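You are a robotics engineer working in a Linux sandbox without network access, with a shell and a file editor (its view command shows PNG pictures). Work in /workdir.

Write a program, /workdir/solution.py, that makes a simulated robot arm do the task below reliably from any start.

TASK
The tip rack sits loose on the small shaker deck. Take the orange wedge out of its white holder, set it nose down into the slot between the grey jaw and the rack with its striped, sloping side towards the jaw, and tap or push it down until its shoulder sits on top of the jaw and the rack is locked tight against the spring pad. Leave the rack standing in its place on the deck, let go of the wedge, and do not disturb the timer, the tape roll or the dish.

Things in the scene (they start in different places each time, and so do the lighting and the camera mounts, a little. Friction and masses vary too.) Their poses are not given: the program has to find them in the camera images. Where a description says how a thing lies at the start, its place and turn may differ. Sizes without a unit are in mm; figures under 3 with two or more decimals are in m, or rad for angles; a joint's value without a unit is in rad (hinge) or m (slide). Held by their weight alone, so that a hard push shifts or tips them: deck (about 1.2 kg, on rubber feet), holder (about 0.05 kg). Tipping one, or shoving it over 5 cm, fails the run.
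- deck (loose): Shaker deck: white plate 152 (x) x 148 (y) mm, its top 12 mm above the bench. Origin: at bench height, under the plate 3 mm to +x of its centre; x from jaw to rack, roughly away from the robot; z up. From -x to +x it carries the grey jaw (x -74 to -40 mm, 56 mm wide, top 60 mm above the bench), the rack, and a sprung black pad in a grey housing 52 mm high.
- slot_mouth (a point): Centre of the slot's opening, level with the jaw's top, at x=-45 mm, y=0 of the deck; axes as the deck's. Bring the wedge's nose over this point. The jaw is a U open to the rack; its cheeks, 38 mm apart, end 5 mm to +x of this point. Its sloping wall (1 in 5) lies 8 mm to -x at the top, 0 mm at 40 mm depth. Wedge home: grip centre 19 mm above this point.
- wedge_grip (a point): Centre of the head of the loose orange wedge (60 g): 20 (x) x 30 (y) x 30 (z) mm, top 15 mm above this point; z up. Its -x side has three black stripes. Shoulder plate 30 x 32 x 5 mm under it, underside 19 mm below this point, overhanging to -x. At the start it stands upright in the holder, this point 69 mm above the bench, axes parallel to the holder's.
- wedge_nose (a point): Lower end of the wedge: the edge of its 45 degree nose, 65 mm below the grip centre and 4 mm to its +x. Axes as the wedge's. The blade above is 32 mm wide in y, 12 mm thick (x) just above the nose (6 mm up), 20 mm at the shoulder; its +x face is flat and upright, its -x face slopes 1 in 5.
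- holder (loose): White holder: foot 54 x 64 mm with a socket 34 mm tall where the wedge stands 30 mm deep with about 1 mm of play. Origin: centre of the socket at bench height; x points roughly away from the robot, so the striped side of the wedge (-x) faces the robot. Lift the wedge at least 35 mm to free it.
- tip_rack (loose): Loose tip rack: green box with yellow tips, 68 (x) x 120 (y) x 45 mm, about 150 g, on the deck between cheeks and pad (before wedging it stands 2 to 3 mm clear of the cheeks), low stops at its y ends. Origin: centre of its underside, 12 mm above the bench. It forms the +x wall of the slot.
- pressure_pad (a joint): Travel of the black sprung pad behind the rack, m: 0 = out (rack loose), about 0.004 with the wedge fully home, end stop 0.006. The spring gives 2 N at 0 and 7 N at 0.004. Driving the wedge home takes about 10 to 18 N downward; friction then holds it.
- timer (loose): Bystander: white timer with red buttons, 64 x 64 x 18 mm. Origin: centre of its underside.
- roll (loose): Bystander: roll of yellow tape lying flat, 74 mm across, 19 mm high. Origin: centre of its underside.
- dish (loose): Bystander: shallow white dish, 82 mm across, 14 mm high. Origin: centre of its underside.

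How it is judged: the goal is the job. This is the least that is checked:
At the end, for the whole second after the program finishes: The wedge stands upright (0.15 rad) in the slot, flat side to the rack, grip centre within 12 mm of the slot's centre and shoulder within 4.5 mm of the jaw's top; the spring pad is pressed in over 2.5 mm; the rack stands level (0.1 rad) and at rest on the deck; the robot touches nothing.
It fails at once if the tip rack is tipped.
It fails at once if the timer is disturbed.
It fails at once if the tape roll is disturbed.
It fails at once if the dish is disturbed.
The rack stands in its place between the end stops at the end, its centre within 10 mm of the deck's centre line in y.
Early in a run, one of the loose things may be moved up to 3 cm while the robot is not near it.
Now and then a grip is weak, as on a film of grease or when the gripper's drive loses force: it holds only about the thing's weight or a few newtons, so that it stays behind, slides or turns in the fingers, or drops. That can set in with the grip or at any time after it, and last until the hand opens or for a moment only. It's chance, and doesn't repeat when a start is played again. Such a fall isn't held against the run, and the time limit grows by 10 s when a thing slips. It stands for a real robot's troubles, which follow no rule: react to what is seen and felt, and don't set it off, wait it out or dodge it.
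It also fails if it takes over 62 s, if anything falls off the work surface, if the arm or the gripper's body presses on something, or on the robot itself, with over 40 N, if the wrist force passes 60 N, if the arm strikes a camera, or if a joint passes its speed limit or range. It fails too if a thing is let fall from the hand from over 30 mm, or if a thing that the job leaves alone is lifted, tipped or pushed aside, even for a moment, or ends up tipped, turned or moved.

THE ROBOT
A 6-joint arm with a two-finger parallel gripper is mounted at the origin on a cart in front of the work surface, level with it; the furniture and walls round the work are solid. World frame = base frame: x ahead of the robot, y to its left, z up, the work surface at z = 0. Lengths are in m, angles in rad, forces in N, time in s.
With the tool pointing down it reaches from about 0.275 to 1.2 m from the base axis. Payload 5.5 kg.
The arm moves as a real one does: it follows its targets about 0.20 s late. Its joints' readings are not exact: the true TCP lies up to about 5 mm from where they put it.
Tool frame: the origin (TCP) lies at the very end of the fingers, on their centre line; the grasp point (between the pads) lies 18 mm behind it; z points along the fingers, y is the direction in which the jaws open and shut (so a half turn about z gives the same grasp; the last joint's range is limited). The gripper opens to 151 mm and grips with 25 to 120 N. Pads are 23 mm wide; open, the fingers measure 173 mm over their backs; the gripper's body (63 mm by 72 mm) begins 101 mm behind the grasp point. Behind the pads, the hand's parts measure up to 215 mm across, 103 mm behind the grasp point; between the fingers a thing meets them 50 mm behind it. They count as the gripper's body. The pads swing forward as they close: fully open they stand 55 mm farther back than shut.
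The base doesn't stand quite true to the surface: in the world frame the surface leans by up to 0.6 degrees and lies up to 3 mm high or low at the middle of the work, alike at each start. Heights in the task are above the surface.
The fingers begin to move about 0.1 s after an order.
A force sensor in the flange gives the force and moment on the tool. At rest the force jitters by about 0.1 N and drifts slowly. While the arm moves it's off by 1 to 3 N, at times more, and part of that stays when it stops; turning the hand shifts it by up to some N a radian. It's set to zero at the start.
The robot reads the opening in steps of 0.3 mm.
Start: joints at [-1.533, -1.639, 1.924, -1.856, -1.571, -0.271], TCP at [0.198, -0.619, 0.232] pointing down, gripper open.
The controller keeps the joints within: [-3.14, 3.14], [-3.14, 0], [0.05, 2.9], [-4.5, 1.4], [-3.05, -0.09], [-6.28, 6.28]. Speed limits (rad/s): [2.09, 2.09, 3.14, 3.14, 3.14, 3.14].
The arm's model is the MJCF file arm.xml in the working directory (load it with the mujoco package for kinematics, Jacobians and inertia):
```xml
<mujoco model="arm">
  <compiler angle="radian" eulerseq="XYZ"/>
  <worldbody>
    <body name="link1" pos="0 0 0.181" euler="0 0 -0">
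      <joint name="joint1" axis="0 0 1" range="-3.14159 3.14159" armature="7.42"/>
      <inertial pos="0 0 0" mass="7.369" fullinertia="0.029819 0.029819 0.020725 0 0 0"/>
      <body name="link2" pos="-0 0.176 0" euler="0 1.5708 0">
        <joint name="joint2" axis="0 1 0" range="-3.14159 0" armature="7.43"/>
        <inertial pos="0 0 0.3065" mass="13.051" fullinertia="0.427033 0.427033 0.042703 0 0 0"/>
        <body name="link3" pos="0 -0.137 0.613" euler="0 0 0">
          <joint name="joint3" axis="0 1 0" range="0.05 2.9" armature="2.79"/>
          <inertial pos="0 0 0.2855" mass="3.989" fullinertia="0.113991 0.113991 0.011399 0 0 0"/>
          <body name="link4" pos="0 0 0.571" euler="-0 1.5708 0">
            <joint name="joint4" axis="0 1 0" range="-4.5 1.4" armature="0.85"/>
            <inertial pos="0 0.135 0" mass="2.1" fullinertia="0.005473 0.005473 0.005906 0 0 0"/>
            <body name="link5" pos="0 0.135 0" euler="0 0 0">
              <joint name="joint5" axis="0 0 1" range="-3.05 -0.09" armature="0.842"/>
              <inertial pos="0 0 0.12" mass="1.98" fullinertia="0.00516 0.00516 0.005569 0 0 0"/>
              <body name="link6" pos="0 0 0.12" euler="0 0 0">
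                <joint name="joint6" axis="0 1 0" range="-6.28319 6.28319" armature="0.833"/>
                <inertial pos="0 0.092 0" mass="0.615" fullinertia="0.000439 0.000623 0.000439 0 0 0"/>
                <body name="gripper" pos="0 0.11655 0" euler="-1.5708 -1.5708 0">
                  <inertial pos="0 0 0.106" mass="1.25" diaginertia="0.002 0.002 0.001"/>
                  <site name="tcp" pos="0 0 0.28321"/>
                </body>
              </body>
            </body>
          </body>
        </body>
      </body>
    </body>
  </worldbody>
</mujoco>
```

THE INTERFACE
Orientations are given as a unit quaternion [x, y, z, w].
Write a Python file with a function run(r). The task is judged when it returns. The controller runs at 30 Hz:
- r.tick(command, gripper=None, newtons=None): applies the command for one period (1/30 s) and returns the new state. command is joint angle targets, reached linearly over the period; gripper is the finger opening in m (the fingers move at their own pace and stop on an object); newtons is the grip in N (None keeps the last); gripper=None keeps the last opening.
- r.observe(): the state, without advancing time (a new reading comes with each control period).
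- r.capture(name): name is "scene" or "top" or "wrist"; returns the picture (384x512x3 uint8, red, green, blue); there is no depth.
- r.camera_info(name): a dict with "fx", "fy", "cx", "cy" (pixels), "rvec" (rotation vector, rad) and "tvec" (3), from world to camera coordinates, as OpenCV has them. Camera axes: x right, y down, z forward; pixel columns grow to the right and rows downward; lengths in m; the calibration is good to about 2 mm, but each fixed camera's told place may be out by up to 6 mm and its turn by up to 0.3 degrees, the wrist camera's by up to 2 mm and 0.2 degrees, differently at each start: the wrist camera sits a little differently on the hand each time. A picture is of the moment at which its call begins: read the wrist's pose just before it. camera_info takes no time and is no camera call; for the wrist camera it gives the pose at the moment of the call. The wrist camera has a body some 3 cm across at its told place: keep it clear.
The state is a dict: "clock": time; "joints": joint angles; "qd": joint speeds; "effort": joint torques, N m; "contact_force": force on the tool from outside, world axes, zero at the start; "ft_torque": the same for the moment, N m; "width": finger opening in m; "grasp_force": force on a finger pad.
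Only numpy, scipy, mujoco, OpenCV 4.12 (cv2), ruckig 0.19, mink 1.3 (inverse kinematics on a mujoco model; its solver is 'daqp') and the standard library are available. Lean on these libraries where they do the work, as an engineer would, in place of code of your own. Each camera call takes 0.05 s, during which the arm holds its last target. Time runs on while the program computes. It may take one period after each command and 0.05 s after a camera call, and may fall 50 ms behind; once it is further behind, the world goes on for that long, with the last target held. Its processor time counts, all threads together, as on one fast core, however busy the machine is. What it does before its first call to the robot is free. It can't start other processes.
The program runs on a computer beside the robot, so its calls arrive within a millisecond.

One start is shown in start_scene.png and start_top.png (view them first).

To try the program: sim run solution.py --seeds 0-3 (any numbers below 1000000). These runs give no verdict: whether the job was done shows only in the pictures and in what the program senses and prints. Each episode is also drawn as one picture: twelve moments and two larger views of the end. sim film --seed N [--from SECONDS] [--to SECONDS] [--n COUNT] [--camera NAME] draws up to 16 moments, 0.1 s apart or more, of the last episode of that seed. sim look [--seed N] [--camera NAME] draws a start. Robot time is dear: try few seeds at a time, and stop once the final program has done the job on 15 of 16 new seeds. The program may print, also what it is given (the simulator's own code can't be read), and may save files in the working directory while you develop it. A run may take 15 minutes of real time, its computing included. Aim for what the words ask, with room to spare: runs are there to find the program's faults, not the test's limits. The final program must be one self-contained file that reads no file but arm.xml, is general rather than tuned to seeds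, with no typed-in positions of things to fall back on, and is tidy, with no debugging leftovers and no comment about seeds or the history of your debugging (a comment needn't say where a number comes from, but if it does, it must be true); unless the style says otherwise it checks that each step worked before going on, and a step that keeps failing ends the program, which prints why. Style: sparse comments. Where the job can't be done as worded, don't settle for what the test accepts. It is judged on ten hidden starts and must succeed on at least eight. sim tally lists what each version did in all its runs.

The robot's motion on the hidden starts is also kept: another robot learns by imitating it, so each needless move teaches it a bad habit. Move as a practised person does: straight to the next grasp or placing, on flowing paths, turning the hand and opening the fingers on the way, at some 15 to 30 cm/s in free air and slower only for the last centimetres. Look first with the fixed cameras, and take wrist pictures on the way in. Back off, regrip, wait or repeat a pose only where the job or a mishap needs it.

View /workdir/start_scene.png

View /workdir/start_top.png

```bash
cd /workdir; ls -la; sim --help; cat arm.xml | head -5; nproc; python -V
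```

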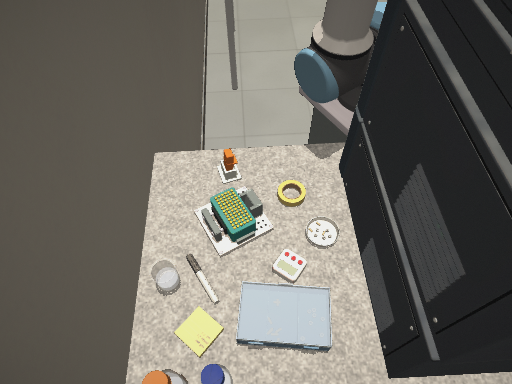

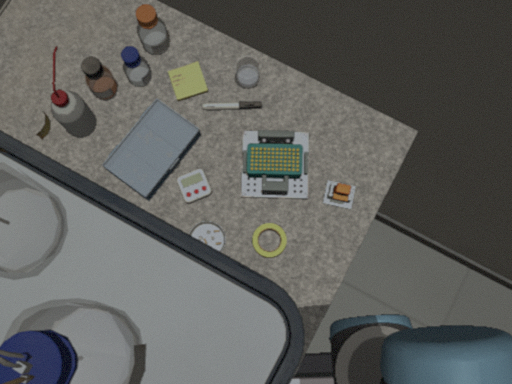

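```text
total 596
drwxr-xr-x  3 agent agent   4096 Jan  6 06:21 .
drwxr-xr-x 23 root  root    4096 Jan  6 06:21 ..
-rw-r--r--  1 agent agent   1917 Jan  1  1970 arm.xml
drwxr-xr-x  2 agent agent   4096 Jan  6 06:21 pics
-rw-r--r--  1 agent agent 264189 Jan  1  1970 start_scene.png
-rw-r--r--  1 agent agent 325049 Jan  1  1970 start_top.png
usage: sim [-h] {run,look,film,tally} ...

positional arguments:
  {run,look,film,tally}

options:
  -h, --help            show this help message and exit
<mujoco model="arm">
  <compiler angle="radian" eulerseq="XYZ"/>
  <worldbody>
    <body name="link1" pos="0 0 0.181" euler="0 0 -0">
      <joint name="joint1" axis="0 0 1" range="-3.14159 3.14159" armature="7.42"/>
4
Python 3.13.15
```

```bash
cd /workdir; for c in run look film tally; do sim $c --help; done; ls pics; sim look --seed 1; sim look --seed 1 --camera wrist; ls pics
```

```text
usage: sim run [-h] [--seeds SEEDS] [--film] program

positional arguments:
  program

options:
  -h, --help     show this help message and exit
  --seeds SEEDS
  --film
usage: sim look [-h] [--seed SEED] [--camera CAMERA]

options:
  -h, --help       show this help message and exit
  --seed SEED
  --camera CAMERA
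usage: sim film [-h] [--seed SEED] [--from START] [--to STOP] [--n N]
                [--camera CAMERA]

options:
  -h, --help       show this help message and exit
  --seed SEED
  --from START
  --to STOP
  --n N
  --camera CAMERA
usage: sim tally [-h] [program]

positional arguments:
  program

options:
  -h, --help  show this help message and exit
picture: /workdir/pics/look_1.png
picture: /workdir/pics/look_2.png
look_1.png
look_2.png
```

View /workdir/pics/look_1.png

View /workdir/pics/look_2.png

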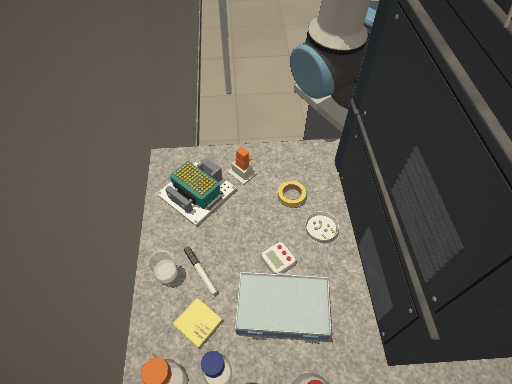

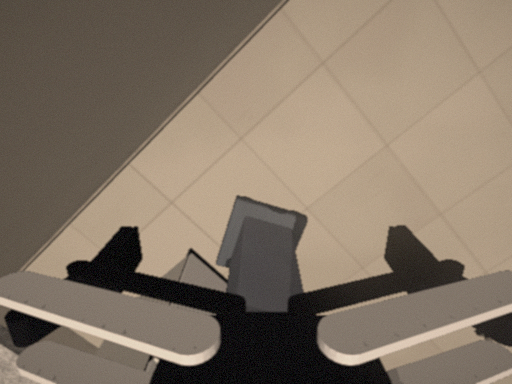

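```bash
cd /workdir; mkdir -p dev data; cat > dev/grab.py <<'E'
import numpy as np, pickle, time, os
def run(r):
    d={'s':r.observe()}
    for n in ('scene','top','wrist'):
        d[n+'_i']=r.camera_info(n); d[n]=r.capture(n)
    k=len([f for f in os.listdir('data') if f.startswith('g')])
    pickle.dump(d,open('data/g_%d_%d.pkl'%(time.time()*1000,os.getpid()),'wb'))
    print(d['s']); 
    for n in ('scene','top','wrist'): print(n,d[n+'_i'])
E
time sim run dev/grab.py --seeds 0-1; ls data pics
```

```text
seed 0: ran (1.45 s)
  peaks (forces smoothed over 0.04 s; joint_speed as a share of its limit): {'wrist_N': 0.04, 'joint_speed': 0.0}
  printed:
    {'clock': 0.0, 'joints': array([-1.53301808, -1.63870985,  1.9242345 , -1.85629306, -1.57079924,
           -0.27104695]), 'qd': array([ 2.32398439e-04, -2.80684637e-04, -5.60156978e-04, -4.84536665e-04,
            5.40151575e-05, -1.22775170e-04]), 'effort': array([ 2.20872525e-01, -4.05375941e+01, -4.70830692e+01, -4.54661371e+00,
            9.33553311e-03,  1.37436209e-02]), 'contact_force': array([0., 0., 0.]), 'ft_torque': array([-7.73472962e-05, -1.08830117e-03,  6.58324695e-04]), 'grasp_force': 0.0, 'width': 0.15069600000000002}
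    scene {'fx': 352.4848816340122, 'fy': 352.4848816340122, 'cx': 254.47526874829526, 'cy': 202.50951822296759, 'rvec': array([ 0.90468202,  2.66994046, -0.87455276]), 'tvec': array([ 0.30355946, -0.33224992,  1.17308429])}
    top {'fx': 626.4124216482331, 'fy': 626.4124216482331, 'cx': 258.17220318849314, 'cy': 187.62231766939524, 'rvec': array([ 2.11041537, -2.11901446,  0.22249681]), 'tvec': array([0.21312444, 0.5535849 , 1.27134466])}
    wrist {'fx': 312.44765317036376, 'fy': 312.44765317036376, 'cx': 257.2824924286718, 'cy': 189.5184888114556, 'rvec': array([-0.467333  ,  2.99778475,  0.55778177]), 'tvec': array([0.0033927 , 0.53389115, 0.69361674])}
seed 1: ran (1.45 s)
  peaks (forces smoothed over 0.04 s; joint_speed as a share of its limit): {'wrist_N': 0.04, 'joint_speed': 0.0}
  printed:
    {'clock': 0.0, 'joints': array([-1.53299615, -1.63868974,  1.9242039 , -1.8563149 , -1.57079304,
           -0.27098892]), 'qd': array([-2.76852364e-04,  7.83016627e-05, -4.51542561e-04, -2.08694935e-04,
            1.47110118e-03,  5.19782396e-04]), 'effort': array([ 2.28316514e-01, -4.05826079e+01, -4.70660794e+01, -4.54151585e+00,
            4.72684458e-02,  3.19793588e-02]), 'contact_force': array([0., 0., 0.]), 'ft_torque': array([0.01261403, 0.00840887, 0.0047531 ]), 'grasp_force': 0.0, 'width': 0.15069600000000002}
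    scene {'fx': 352.4848816340122, 'fy': 352.4848816340122, 'cx': 254.47526874829526, 'cy': 202.50951822296759, 'rvec': array([ 0.8371014 ,  2.72015866, -0.83903052]), 'tvec': array([ 0.34960883, -0.37169058,  1.17077317])}
    top {'fx': 626.4124216482331, 'fy': 626.4124216482331, 'cx': 258.17220318849314, 'cy': 187.62231766939524, 'rvec': array([ 2.10997877, -2.14931844,  0.2015929 ]), 'tvec': array([0.20346472, 0.51854617, 1.28108433])}
    wrist {'fx': 312.44765317036376, 'fy': 312.44765317036376, 'cx': 257.2824924286718, 'cy': 189.5184888114556, 'rvec': array([-0.467333  ,  2.99778475,  0.55778177]), 'tvec': array([0.00339302, 0.53389161, 0.69361506])}
2 run
data:
g_1799216560320_950.pkl
g_1799216563038_947.pkl

pics:
look_1.png
look_2.png

real	0m16.198s
user	0m0.057s
sys	0m0.028s
```

```bash
cd /workdir; sim run dev/grab.py --seeds 2-11 | grep -c ran; cat > dev/v1.py <<'E'
import pickle,glob,cv2,numpy as np,mujoco
fs=sorted(glob.glob('data/g_*'))
def ortho(img,ci,z,x0=.15,x1=.85,y0=-.55,y1=.15,s=1000):
    R=cv2.Rodrigues(ci['rvec'])[0];K=np.array([[ci['fx'],0,ci['cx']],[0,ci['fy'],ci['cy']],[0,0,1]])
    H=K@np.c_[R[:,0],R[:,1],R[:,2]*z+ci['tvec']]
    A=np.array([[0,-1/s,x1],[-1/s,0,y1],[0,0,1]])
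    return cv2.warpPerspective(img,H@A,(int((y1-y0)*s),int((x1-x0)*s)),flags=cv2.INTER_CUBIC|cv2.WARP_INVERSE_MAP)
T=[];S=[]
for f in fs:
    d=pickle.load(open(f,'rb'))
    T.append(ortho(d['top'],d['top_i'],0.02,s=700));S.append(ortho(d['scene'],d['scene_i'],0.02,s=700))
    for n in('scene','top','wrist'):
        ci=d[n+'_i'];R=cv2.Rodrigues(ci['rvec'])[0];print(n,(-R.T@ci['tvec']).round(3),R[2].round(2),end=' ')
    print()
for n,L in(('T',T),('S',S)):
    cv2.imwrite(f'dev/{n}.png',np.vstack([np.hstack(L[i:i+4]) for i in(0,4,8)])[...,::-1])
m=mujoco.MjModel.from_xml_path('arm.xml');D=mujoco.MjData(m);D.qpos[:]=d['s']['joints'];mujoco.mj_kinematics(m,D)
Rt=D.site_xmat[0].reshape(3,3);p=D.site_xpos[0];print(Rt,p)
print(Rt.T@(-R.T@ci['tvec']-p),Rt.T@R.T)
E
python dev/v1.py
```

View /workdir/dev/T.png

View /workdir/dev/S.png

```text
10
scene [0.833 0.602 0.757] [-0.32 -0.47 -0.83] top [0.283 0.206 1.352] [ 0.18 -0.01 -0.98] wrist [ 0.231 -0.711  0.455] [-0.11  0.34 -0.93] 
scene [0.817 0.584 0.755] [-0.35 -0.47 -0.81] top [0.283 0.217 1.357] [ 0.2  -0.   -0.98] wrist [ 0.231 -0.711  0.455] [-0.11  0.34 -0.93] 
scene [0.812 0.584 0.764] [-0.33 -0.47 -0.82] top [0.269 0.198 1.381] [ 0.2   0.   -0.98] wrist [ 0.231 -0.711  0.455] [-0.11  0.34 -0.93] 
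scene [0.822 0.595 0.768] [-0.34 -0.46 -0.82] top [0.284 0.198 1.376] [ 0.19  0.   -0.98] wrist [ 0.231 -0.711  0.455] [-0.11  0.34 -0.93] 
scene [0.824 0.612 0.756] [-0.32 -0.49 -0.81] top [0.259 0.204 1.379] [ 0.21 -0.01 -0.98] wrist [ 0.231 -0.711  0.455] [-0.11  0.34 -0.93] 
scene [0.829 0.606 0.779] [-0.32 -0.48 -0.82] top [0.285 0.204 1.349] [ 0.21 -0.01 -0.98] wrist [ 0.231 -0.711  0.455] [-0.11  0.34 -0.93] 
scene [0.835 0.612 0.78 ] [-0.33 -0.48 -0.81] top [0.267 0.186 1.38 ] [ 0.2   0.   -0.98] wrist [ 0.231 -0.711  0.455] [-0.11  0.34 -0.93] 
scene [0.803 0.591 0.752] [-0.31 -0.5  -0.81] top [0.284 0.215 1.349] [ 0.19 -0.03 -0.98] wrist [ 0.231 -0.711  0.455] [-0.11  0.34 -0.93] 
scene [0.814 0.616 0.755] [-0.34 -0.52 -0.79] top [0.257 0.199 1.376] [ 0.21  0.01 -0.98] wrist [ 0.231 -0.711  0.455] [-0.11  0.34 -0.93] 
scene [0.802 0.604 0.775] [-0.29 -0.49 -0.82] top [0.258 0.211 1.371] [ 0.21 -0.02 -0.98] wrist [ 0.231 -0.711  0.455] [-0.11  0.34 -0.93] 
scene [0.804 0.605 0.754] [-0.3  -0.48 -0.82] top [0.272 0.201 1.383] [ 0.2  -0.02 -0.98] wrist [ 0.231 -0.711  0.455] [-0.11  0.34 -0.93] 
scene [0.804 0.608 0.776] [-0.32 -0.47 -0.83] top [0.26  0.203 1.35 ] [ 0.22 -0.   -0.98] wrist [ 0.231 -0.711  0.455] [-0.11  0.34 -0.93] 
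[[ 3.03916486e-01 -9.52698677e-01  1.38894711e-05]
 [-9.52698674e-01 -3.03916487e-01 -7.21728476e-05]
 [ 7.29802157e-05  8.70203752e-06 -9.99999997e-01]] [ 0.19756672 -0.61930088  0.23203148]
[ 0.09763037 -0.00398243 -0.22308009] [[ 5.66226253e-04 -9.33029028e-01 -3.59800657e-01]
 [ 9.99999770e-01  3.94027731e-04  5.51935657e-04]
 [-3.73200553e-04 -3.59800887e-01  9.33029036e-01]]
```

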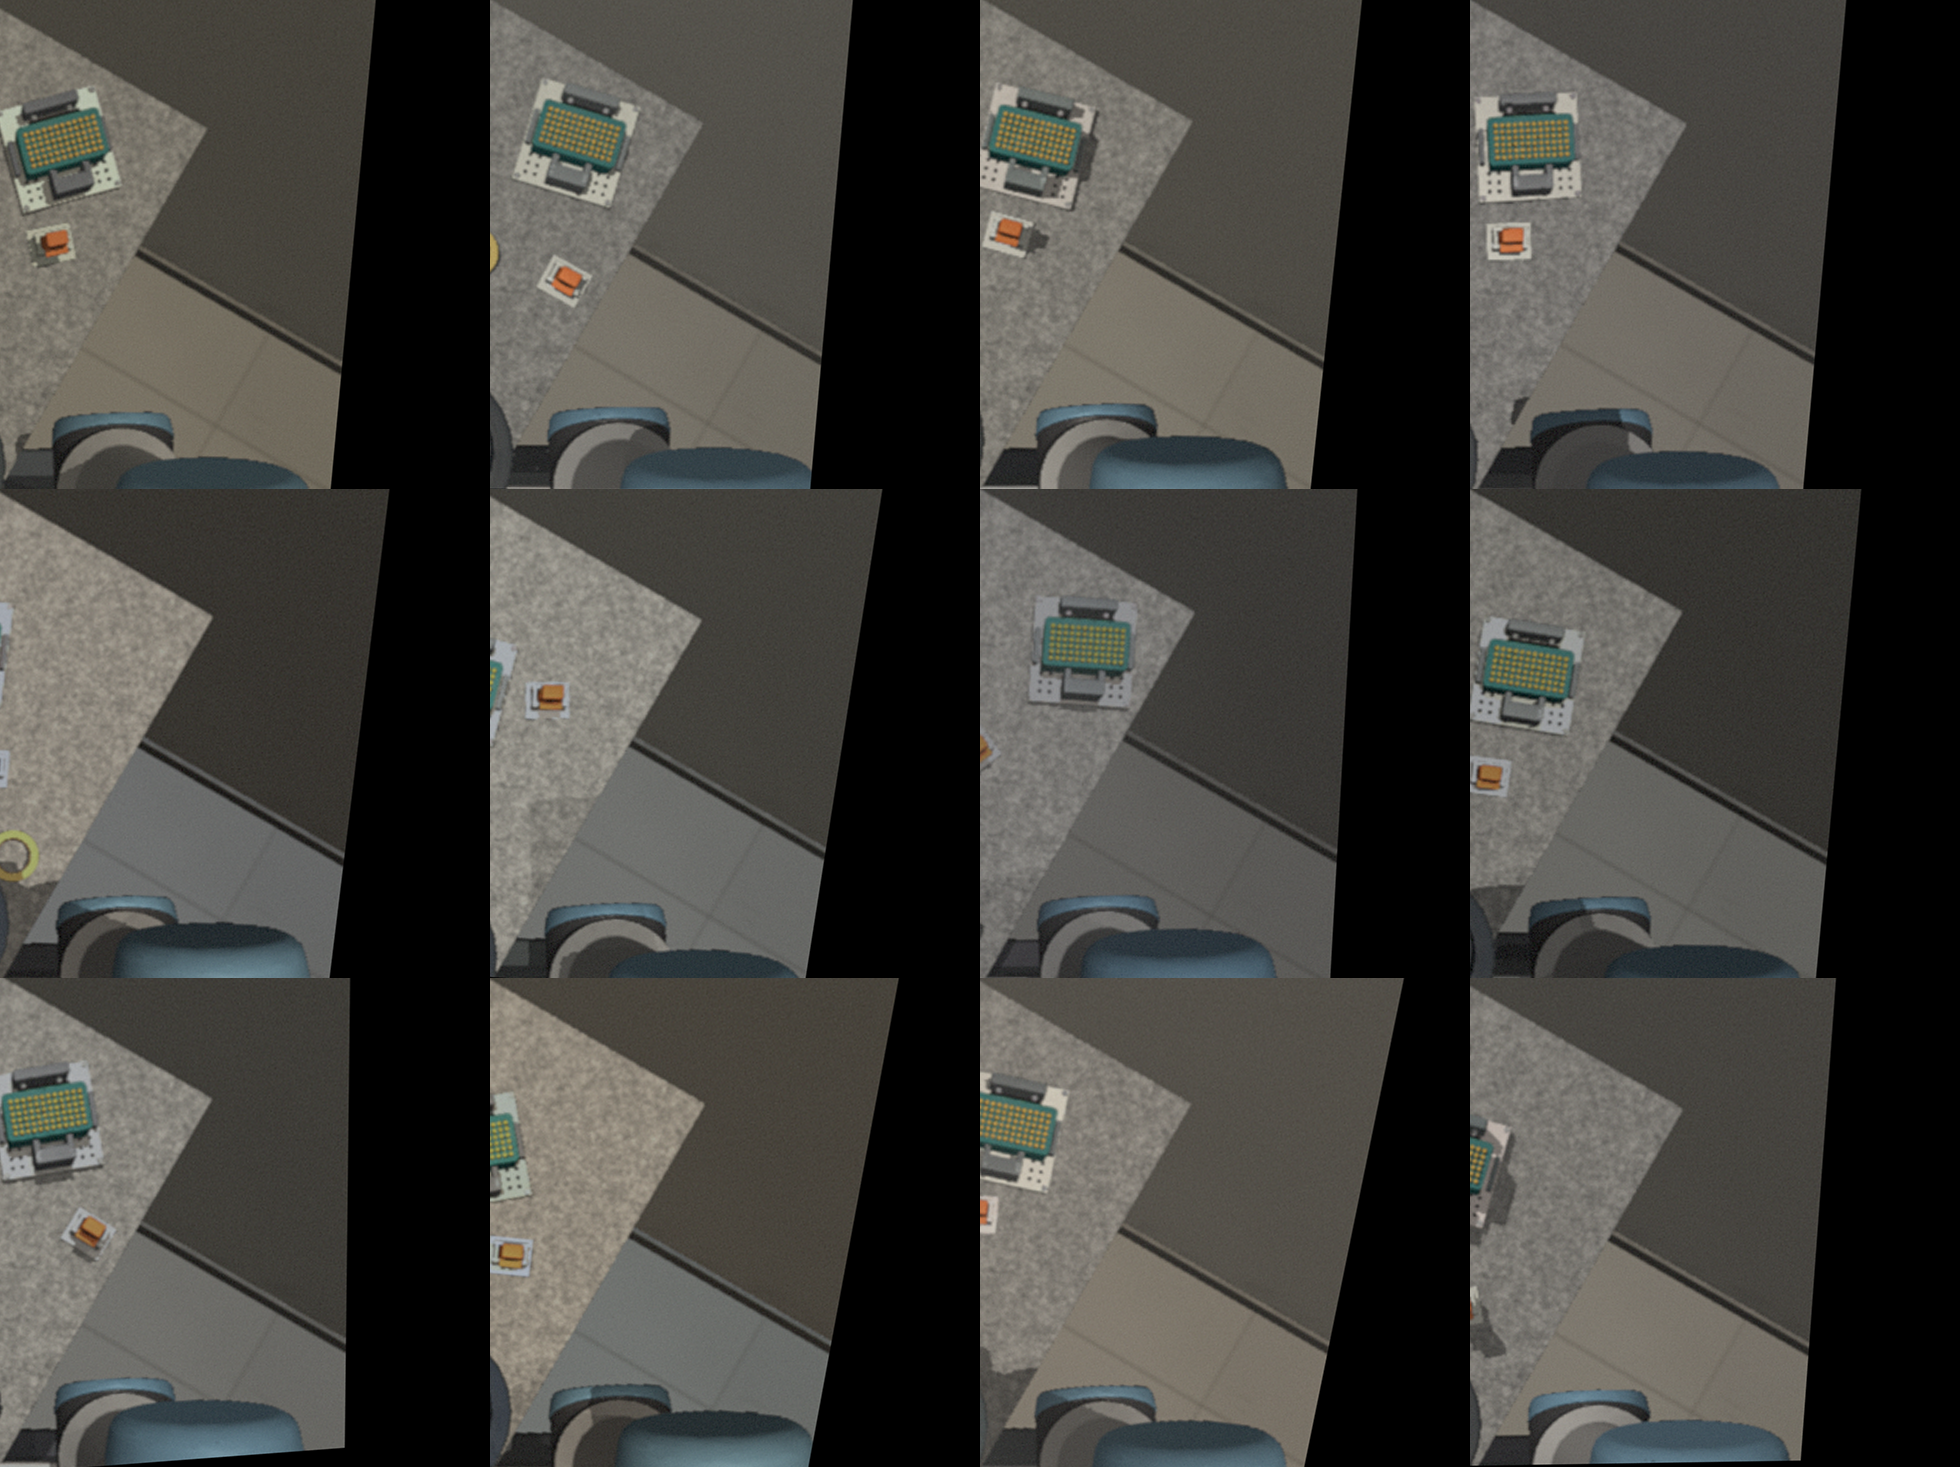

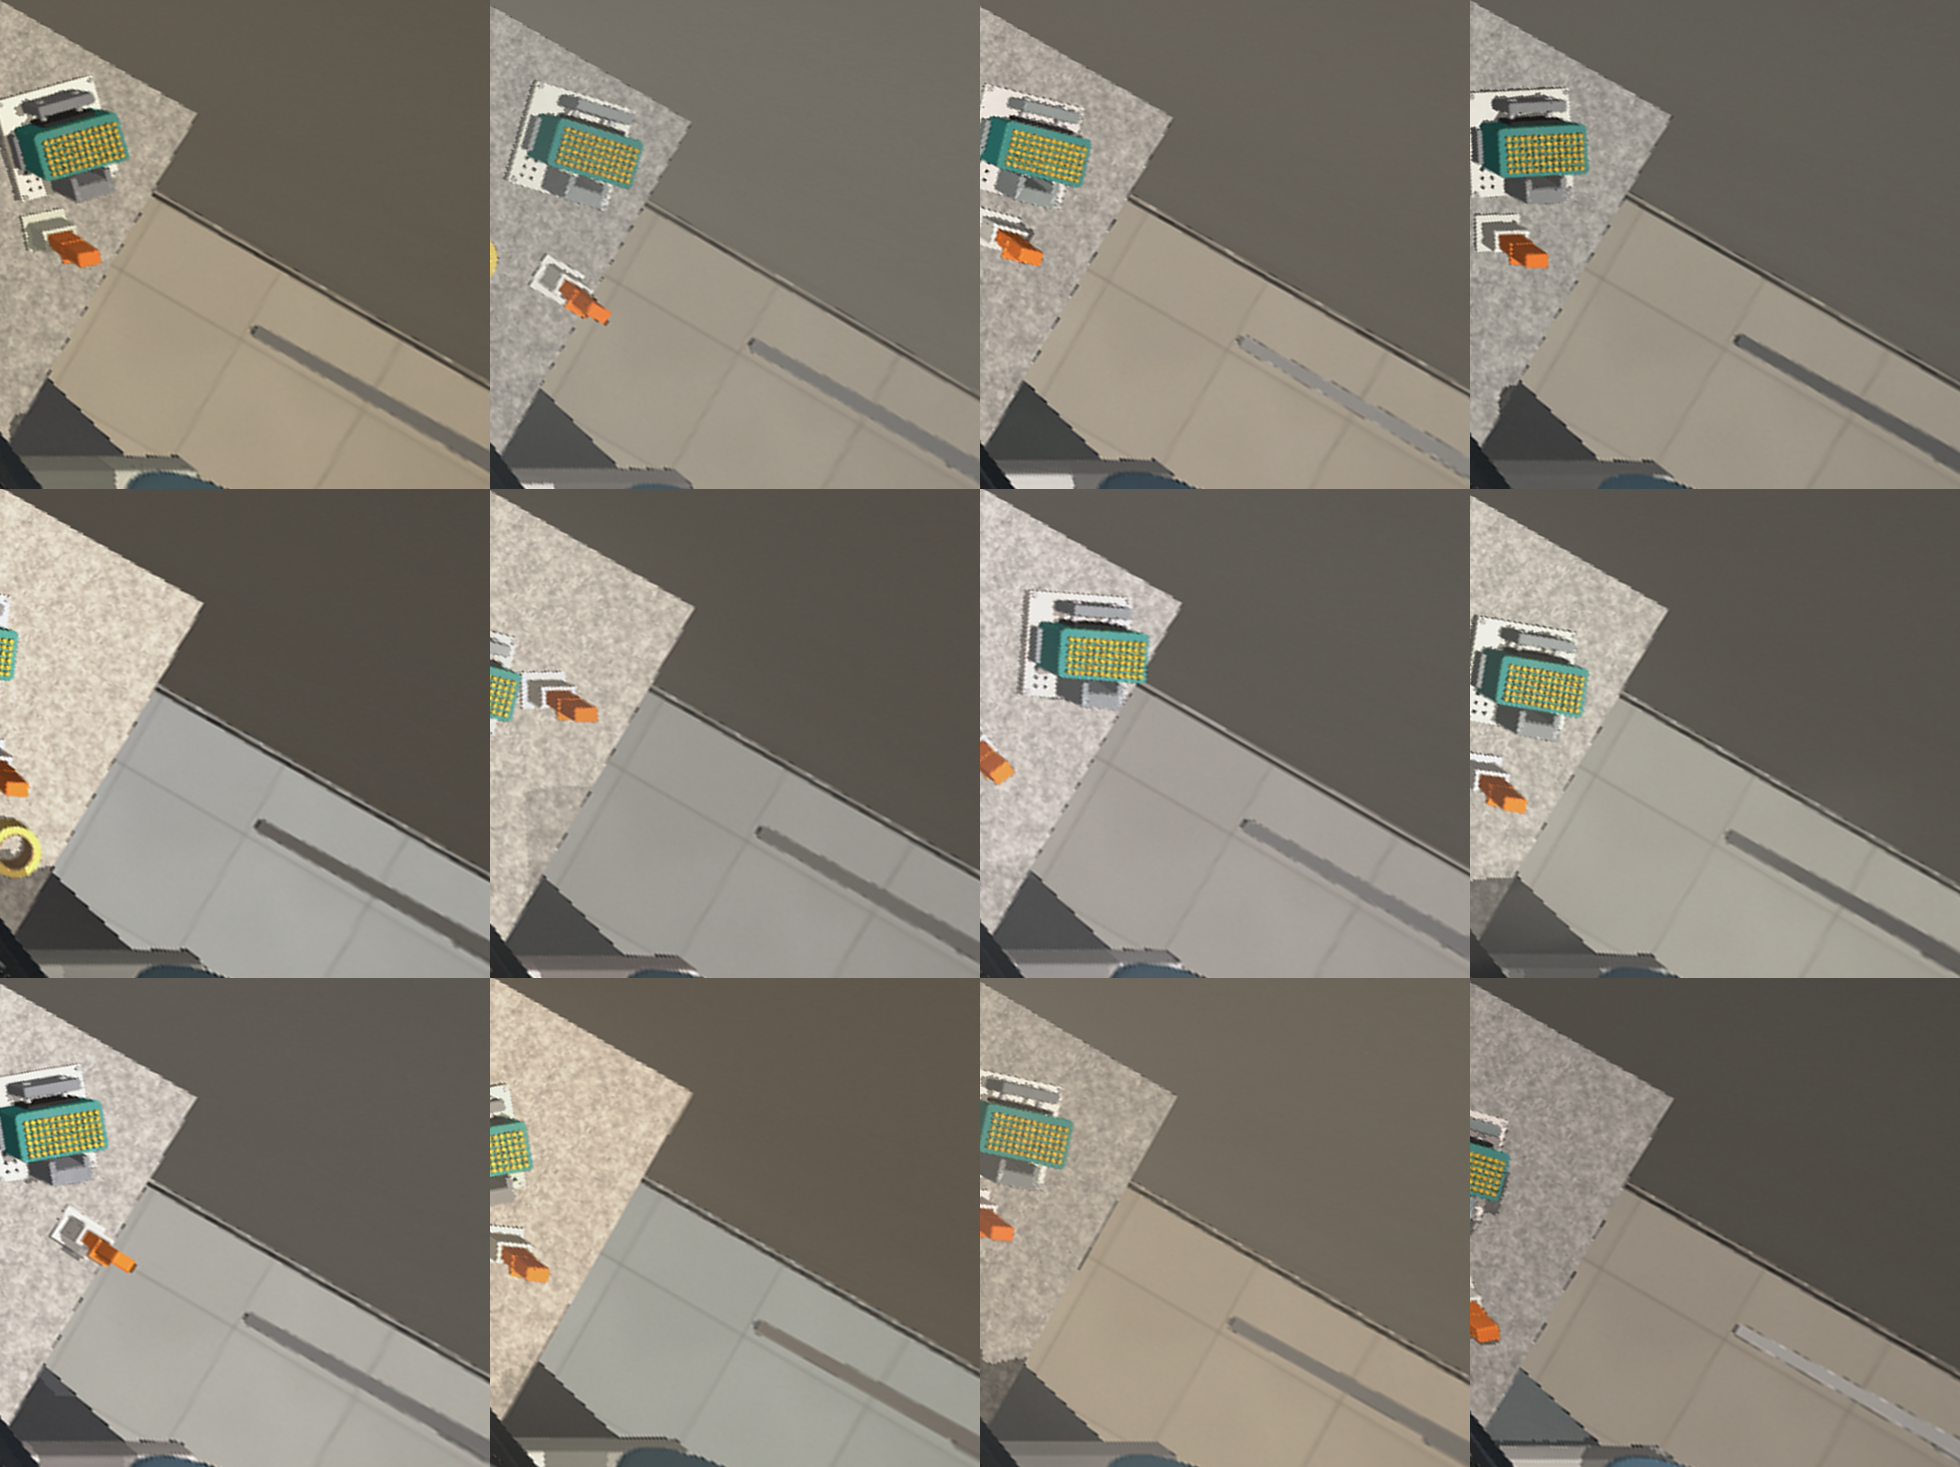

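```bash
cd /workdir; sed -i 's/x0=.15,x1=.85,y0=-.55,y1=.15/x0=.2,x1=.85,y0=-.15,y1=.5/' dev/v1.py; python dev/v1.py >/dev/null
```

View /workdir/dev/T.png

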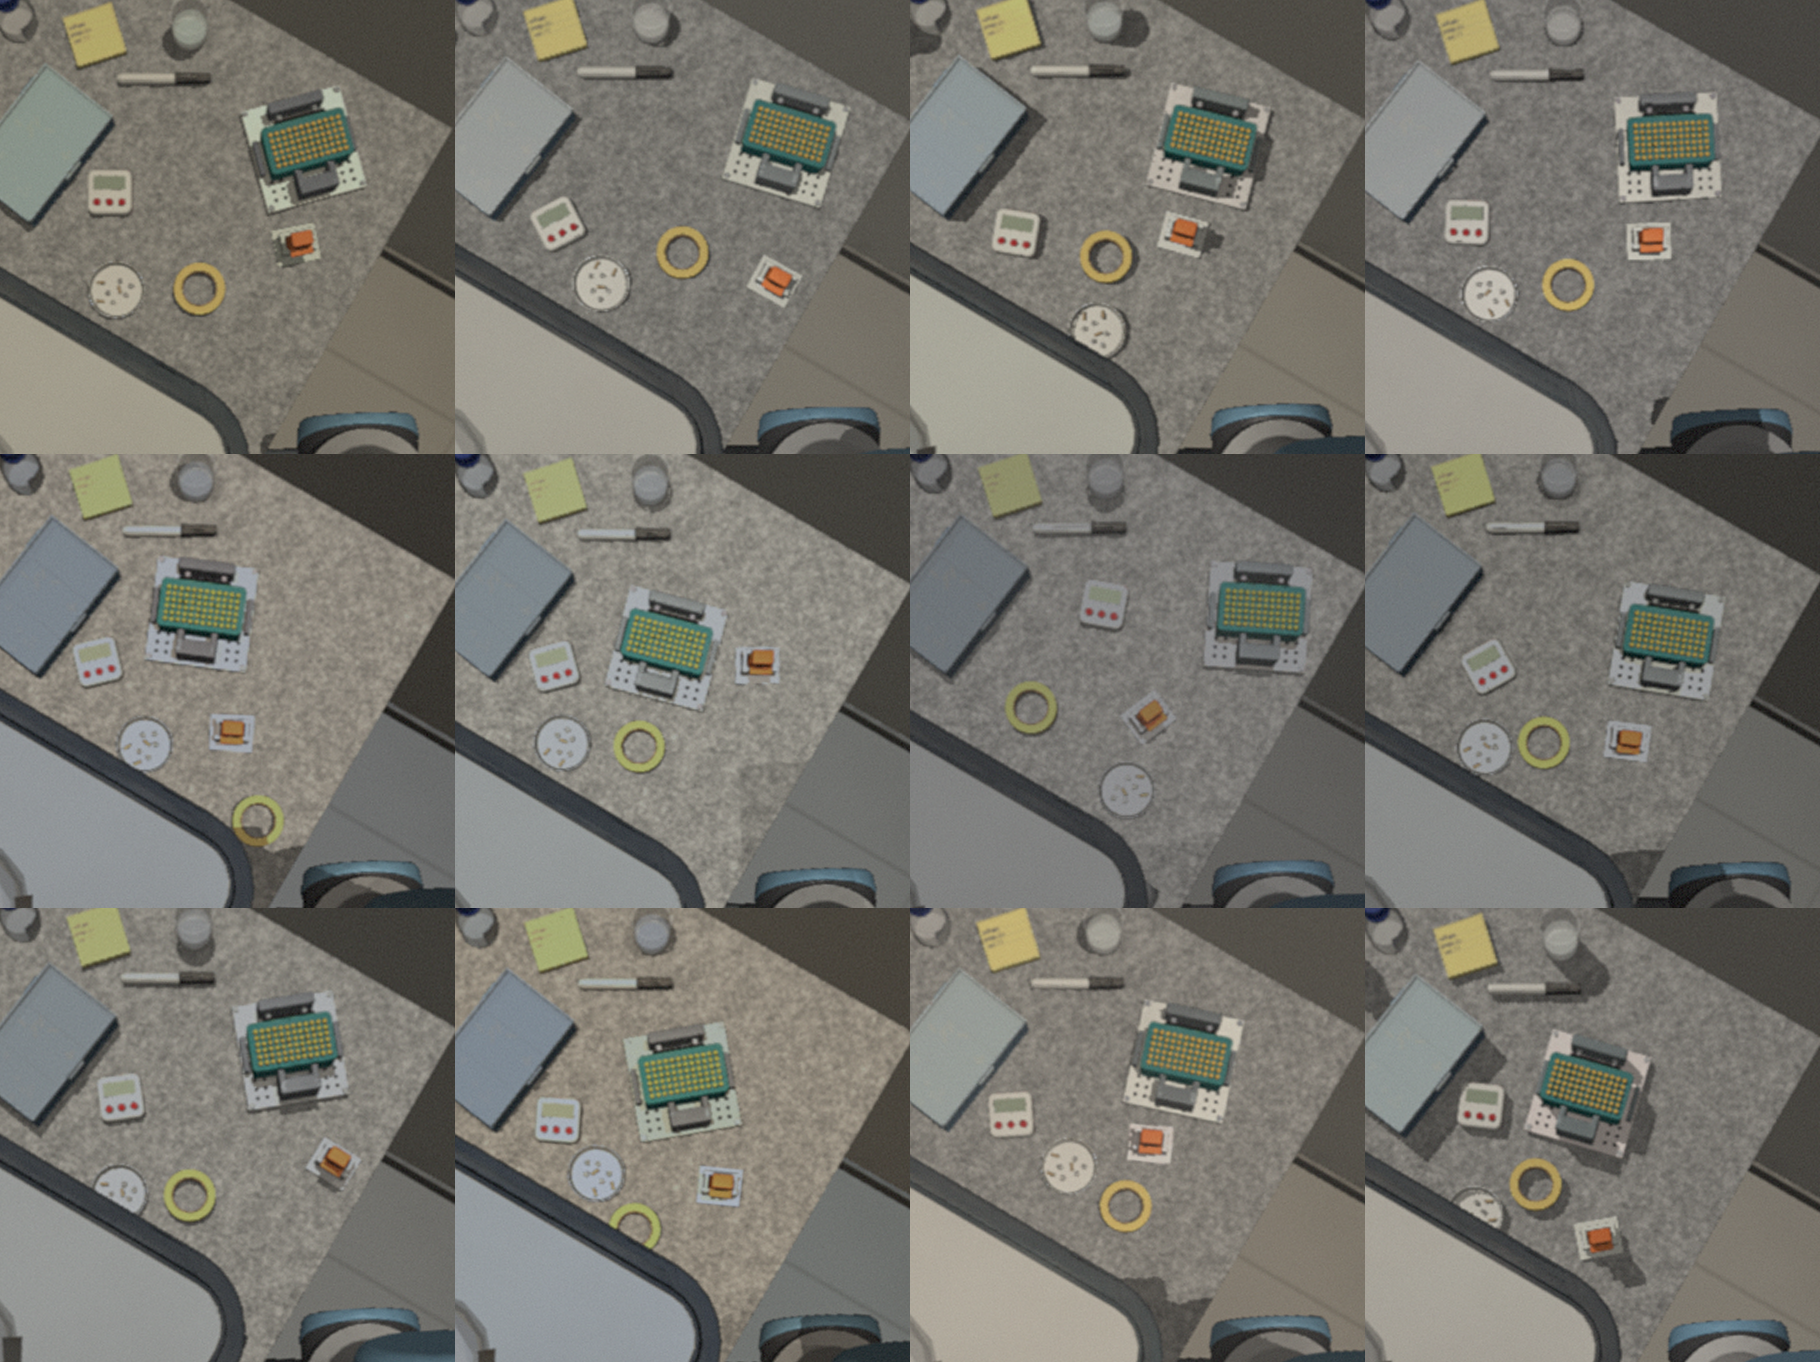

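```bash
cd /workdir; cat > dev/v2.py <<'E'
import pickle,glob,cv2,numpy as np
fs=sorted(glob.glob('data/g_*'))
d=pickle.load(open(fs[0],'rb'))
cv2.imwrite('dev/a.png',cv2.resize(np.hstack([d['scene'],d['top']]),None,fx=2,fy=2,interpolation=cv2.INTER_CUBIC)[...,::-1])
def bp(ci,u,v,z):
    R=cv2.Rodrigues(ci['rvec'])[0];c=-R.T@ci['tvec'];w=R.T@[(u-ci['cx'])/ci['fx'],(v-ci['cy'])/ci['fy'],1];return (c+w*(z-c[2])/w[2]).round(3)
for p in [(335,165),(385,365),(150,149),(125,383),(340,140)]: print(p,bp(d['scene_i'],*p,0))
E
python dev/v2.py
```

View /workdir/dev/a.png

```text
(335, 165) [ 0.284  0.197 -0.   ]
(385, 365) [0.547 0.643 0.   ]
(150, 149) [ 0.687 -0.15  -0.   ]
(125, 383) [0.985 0.383 0.   ]
(340, 140) [0.207 0.133 0.   ]
```

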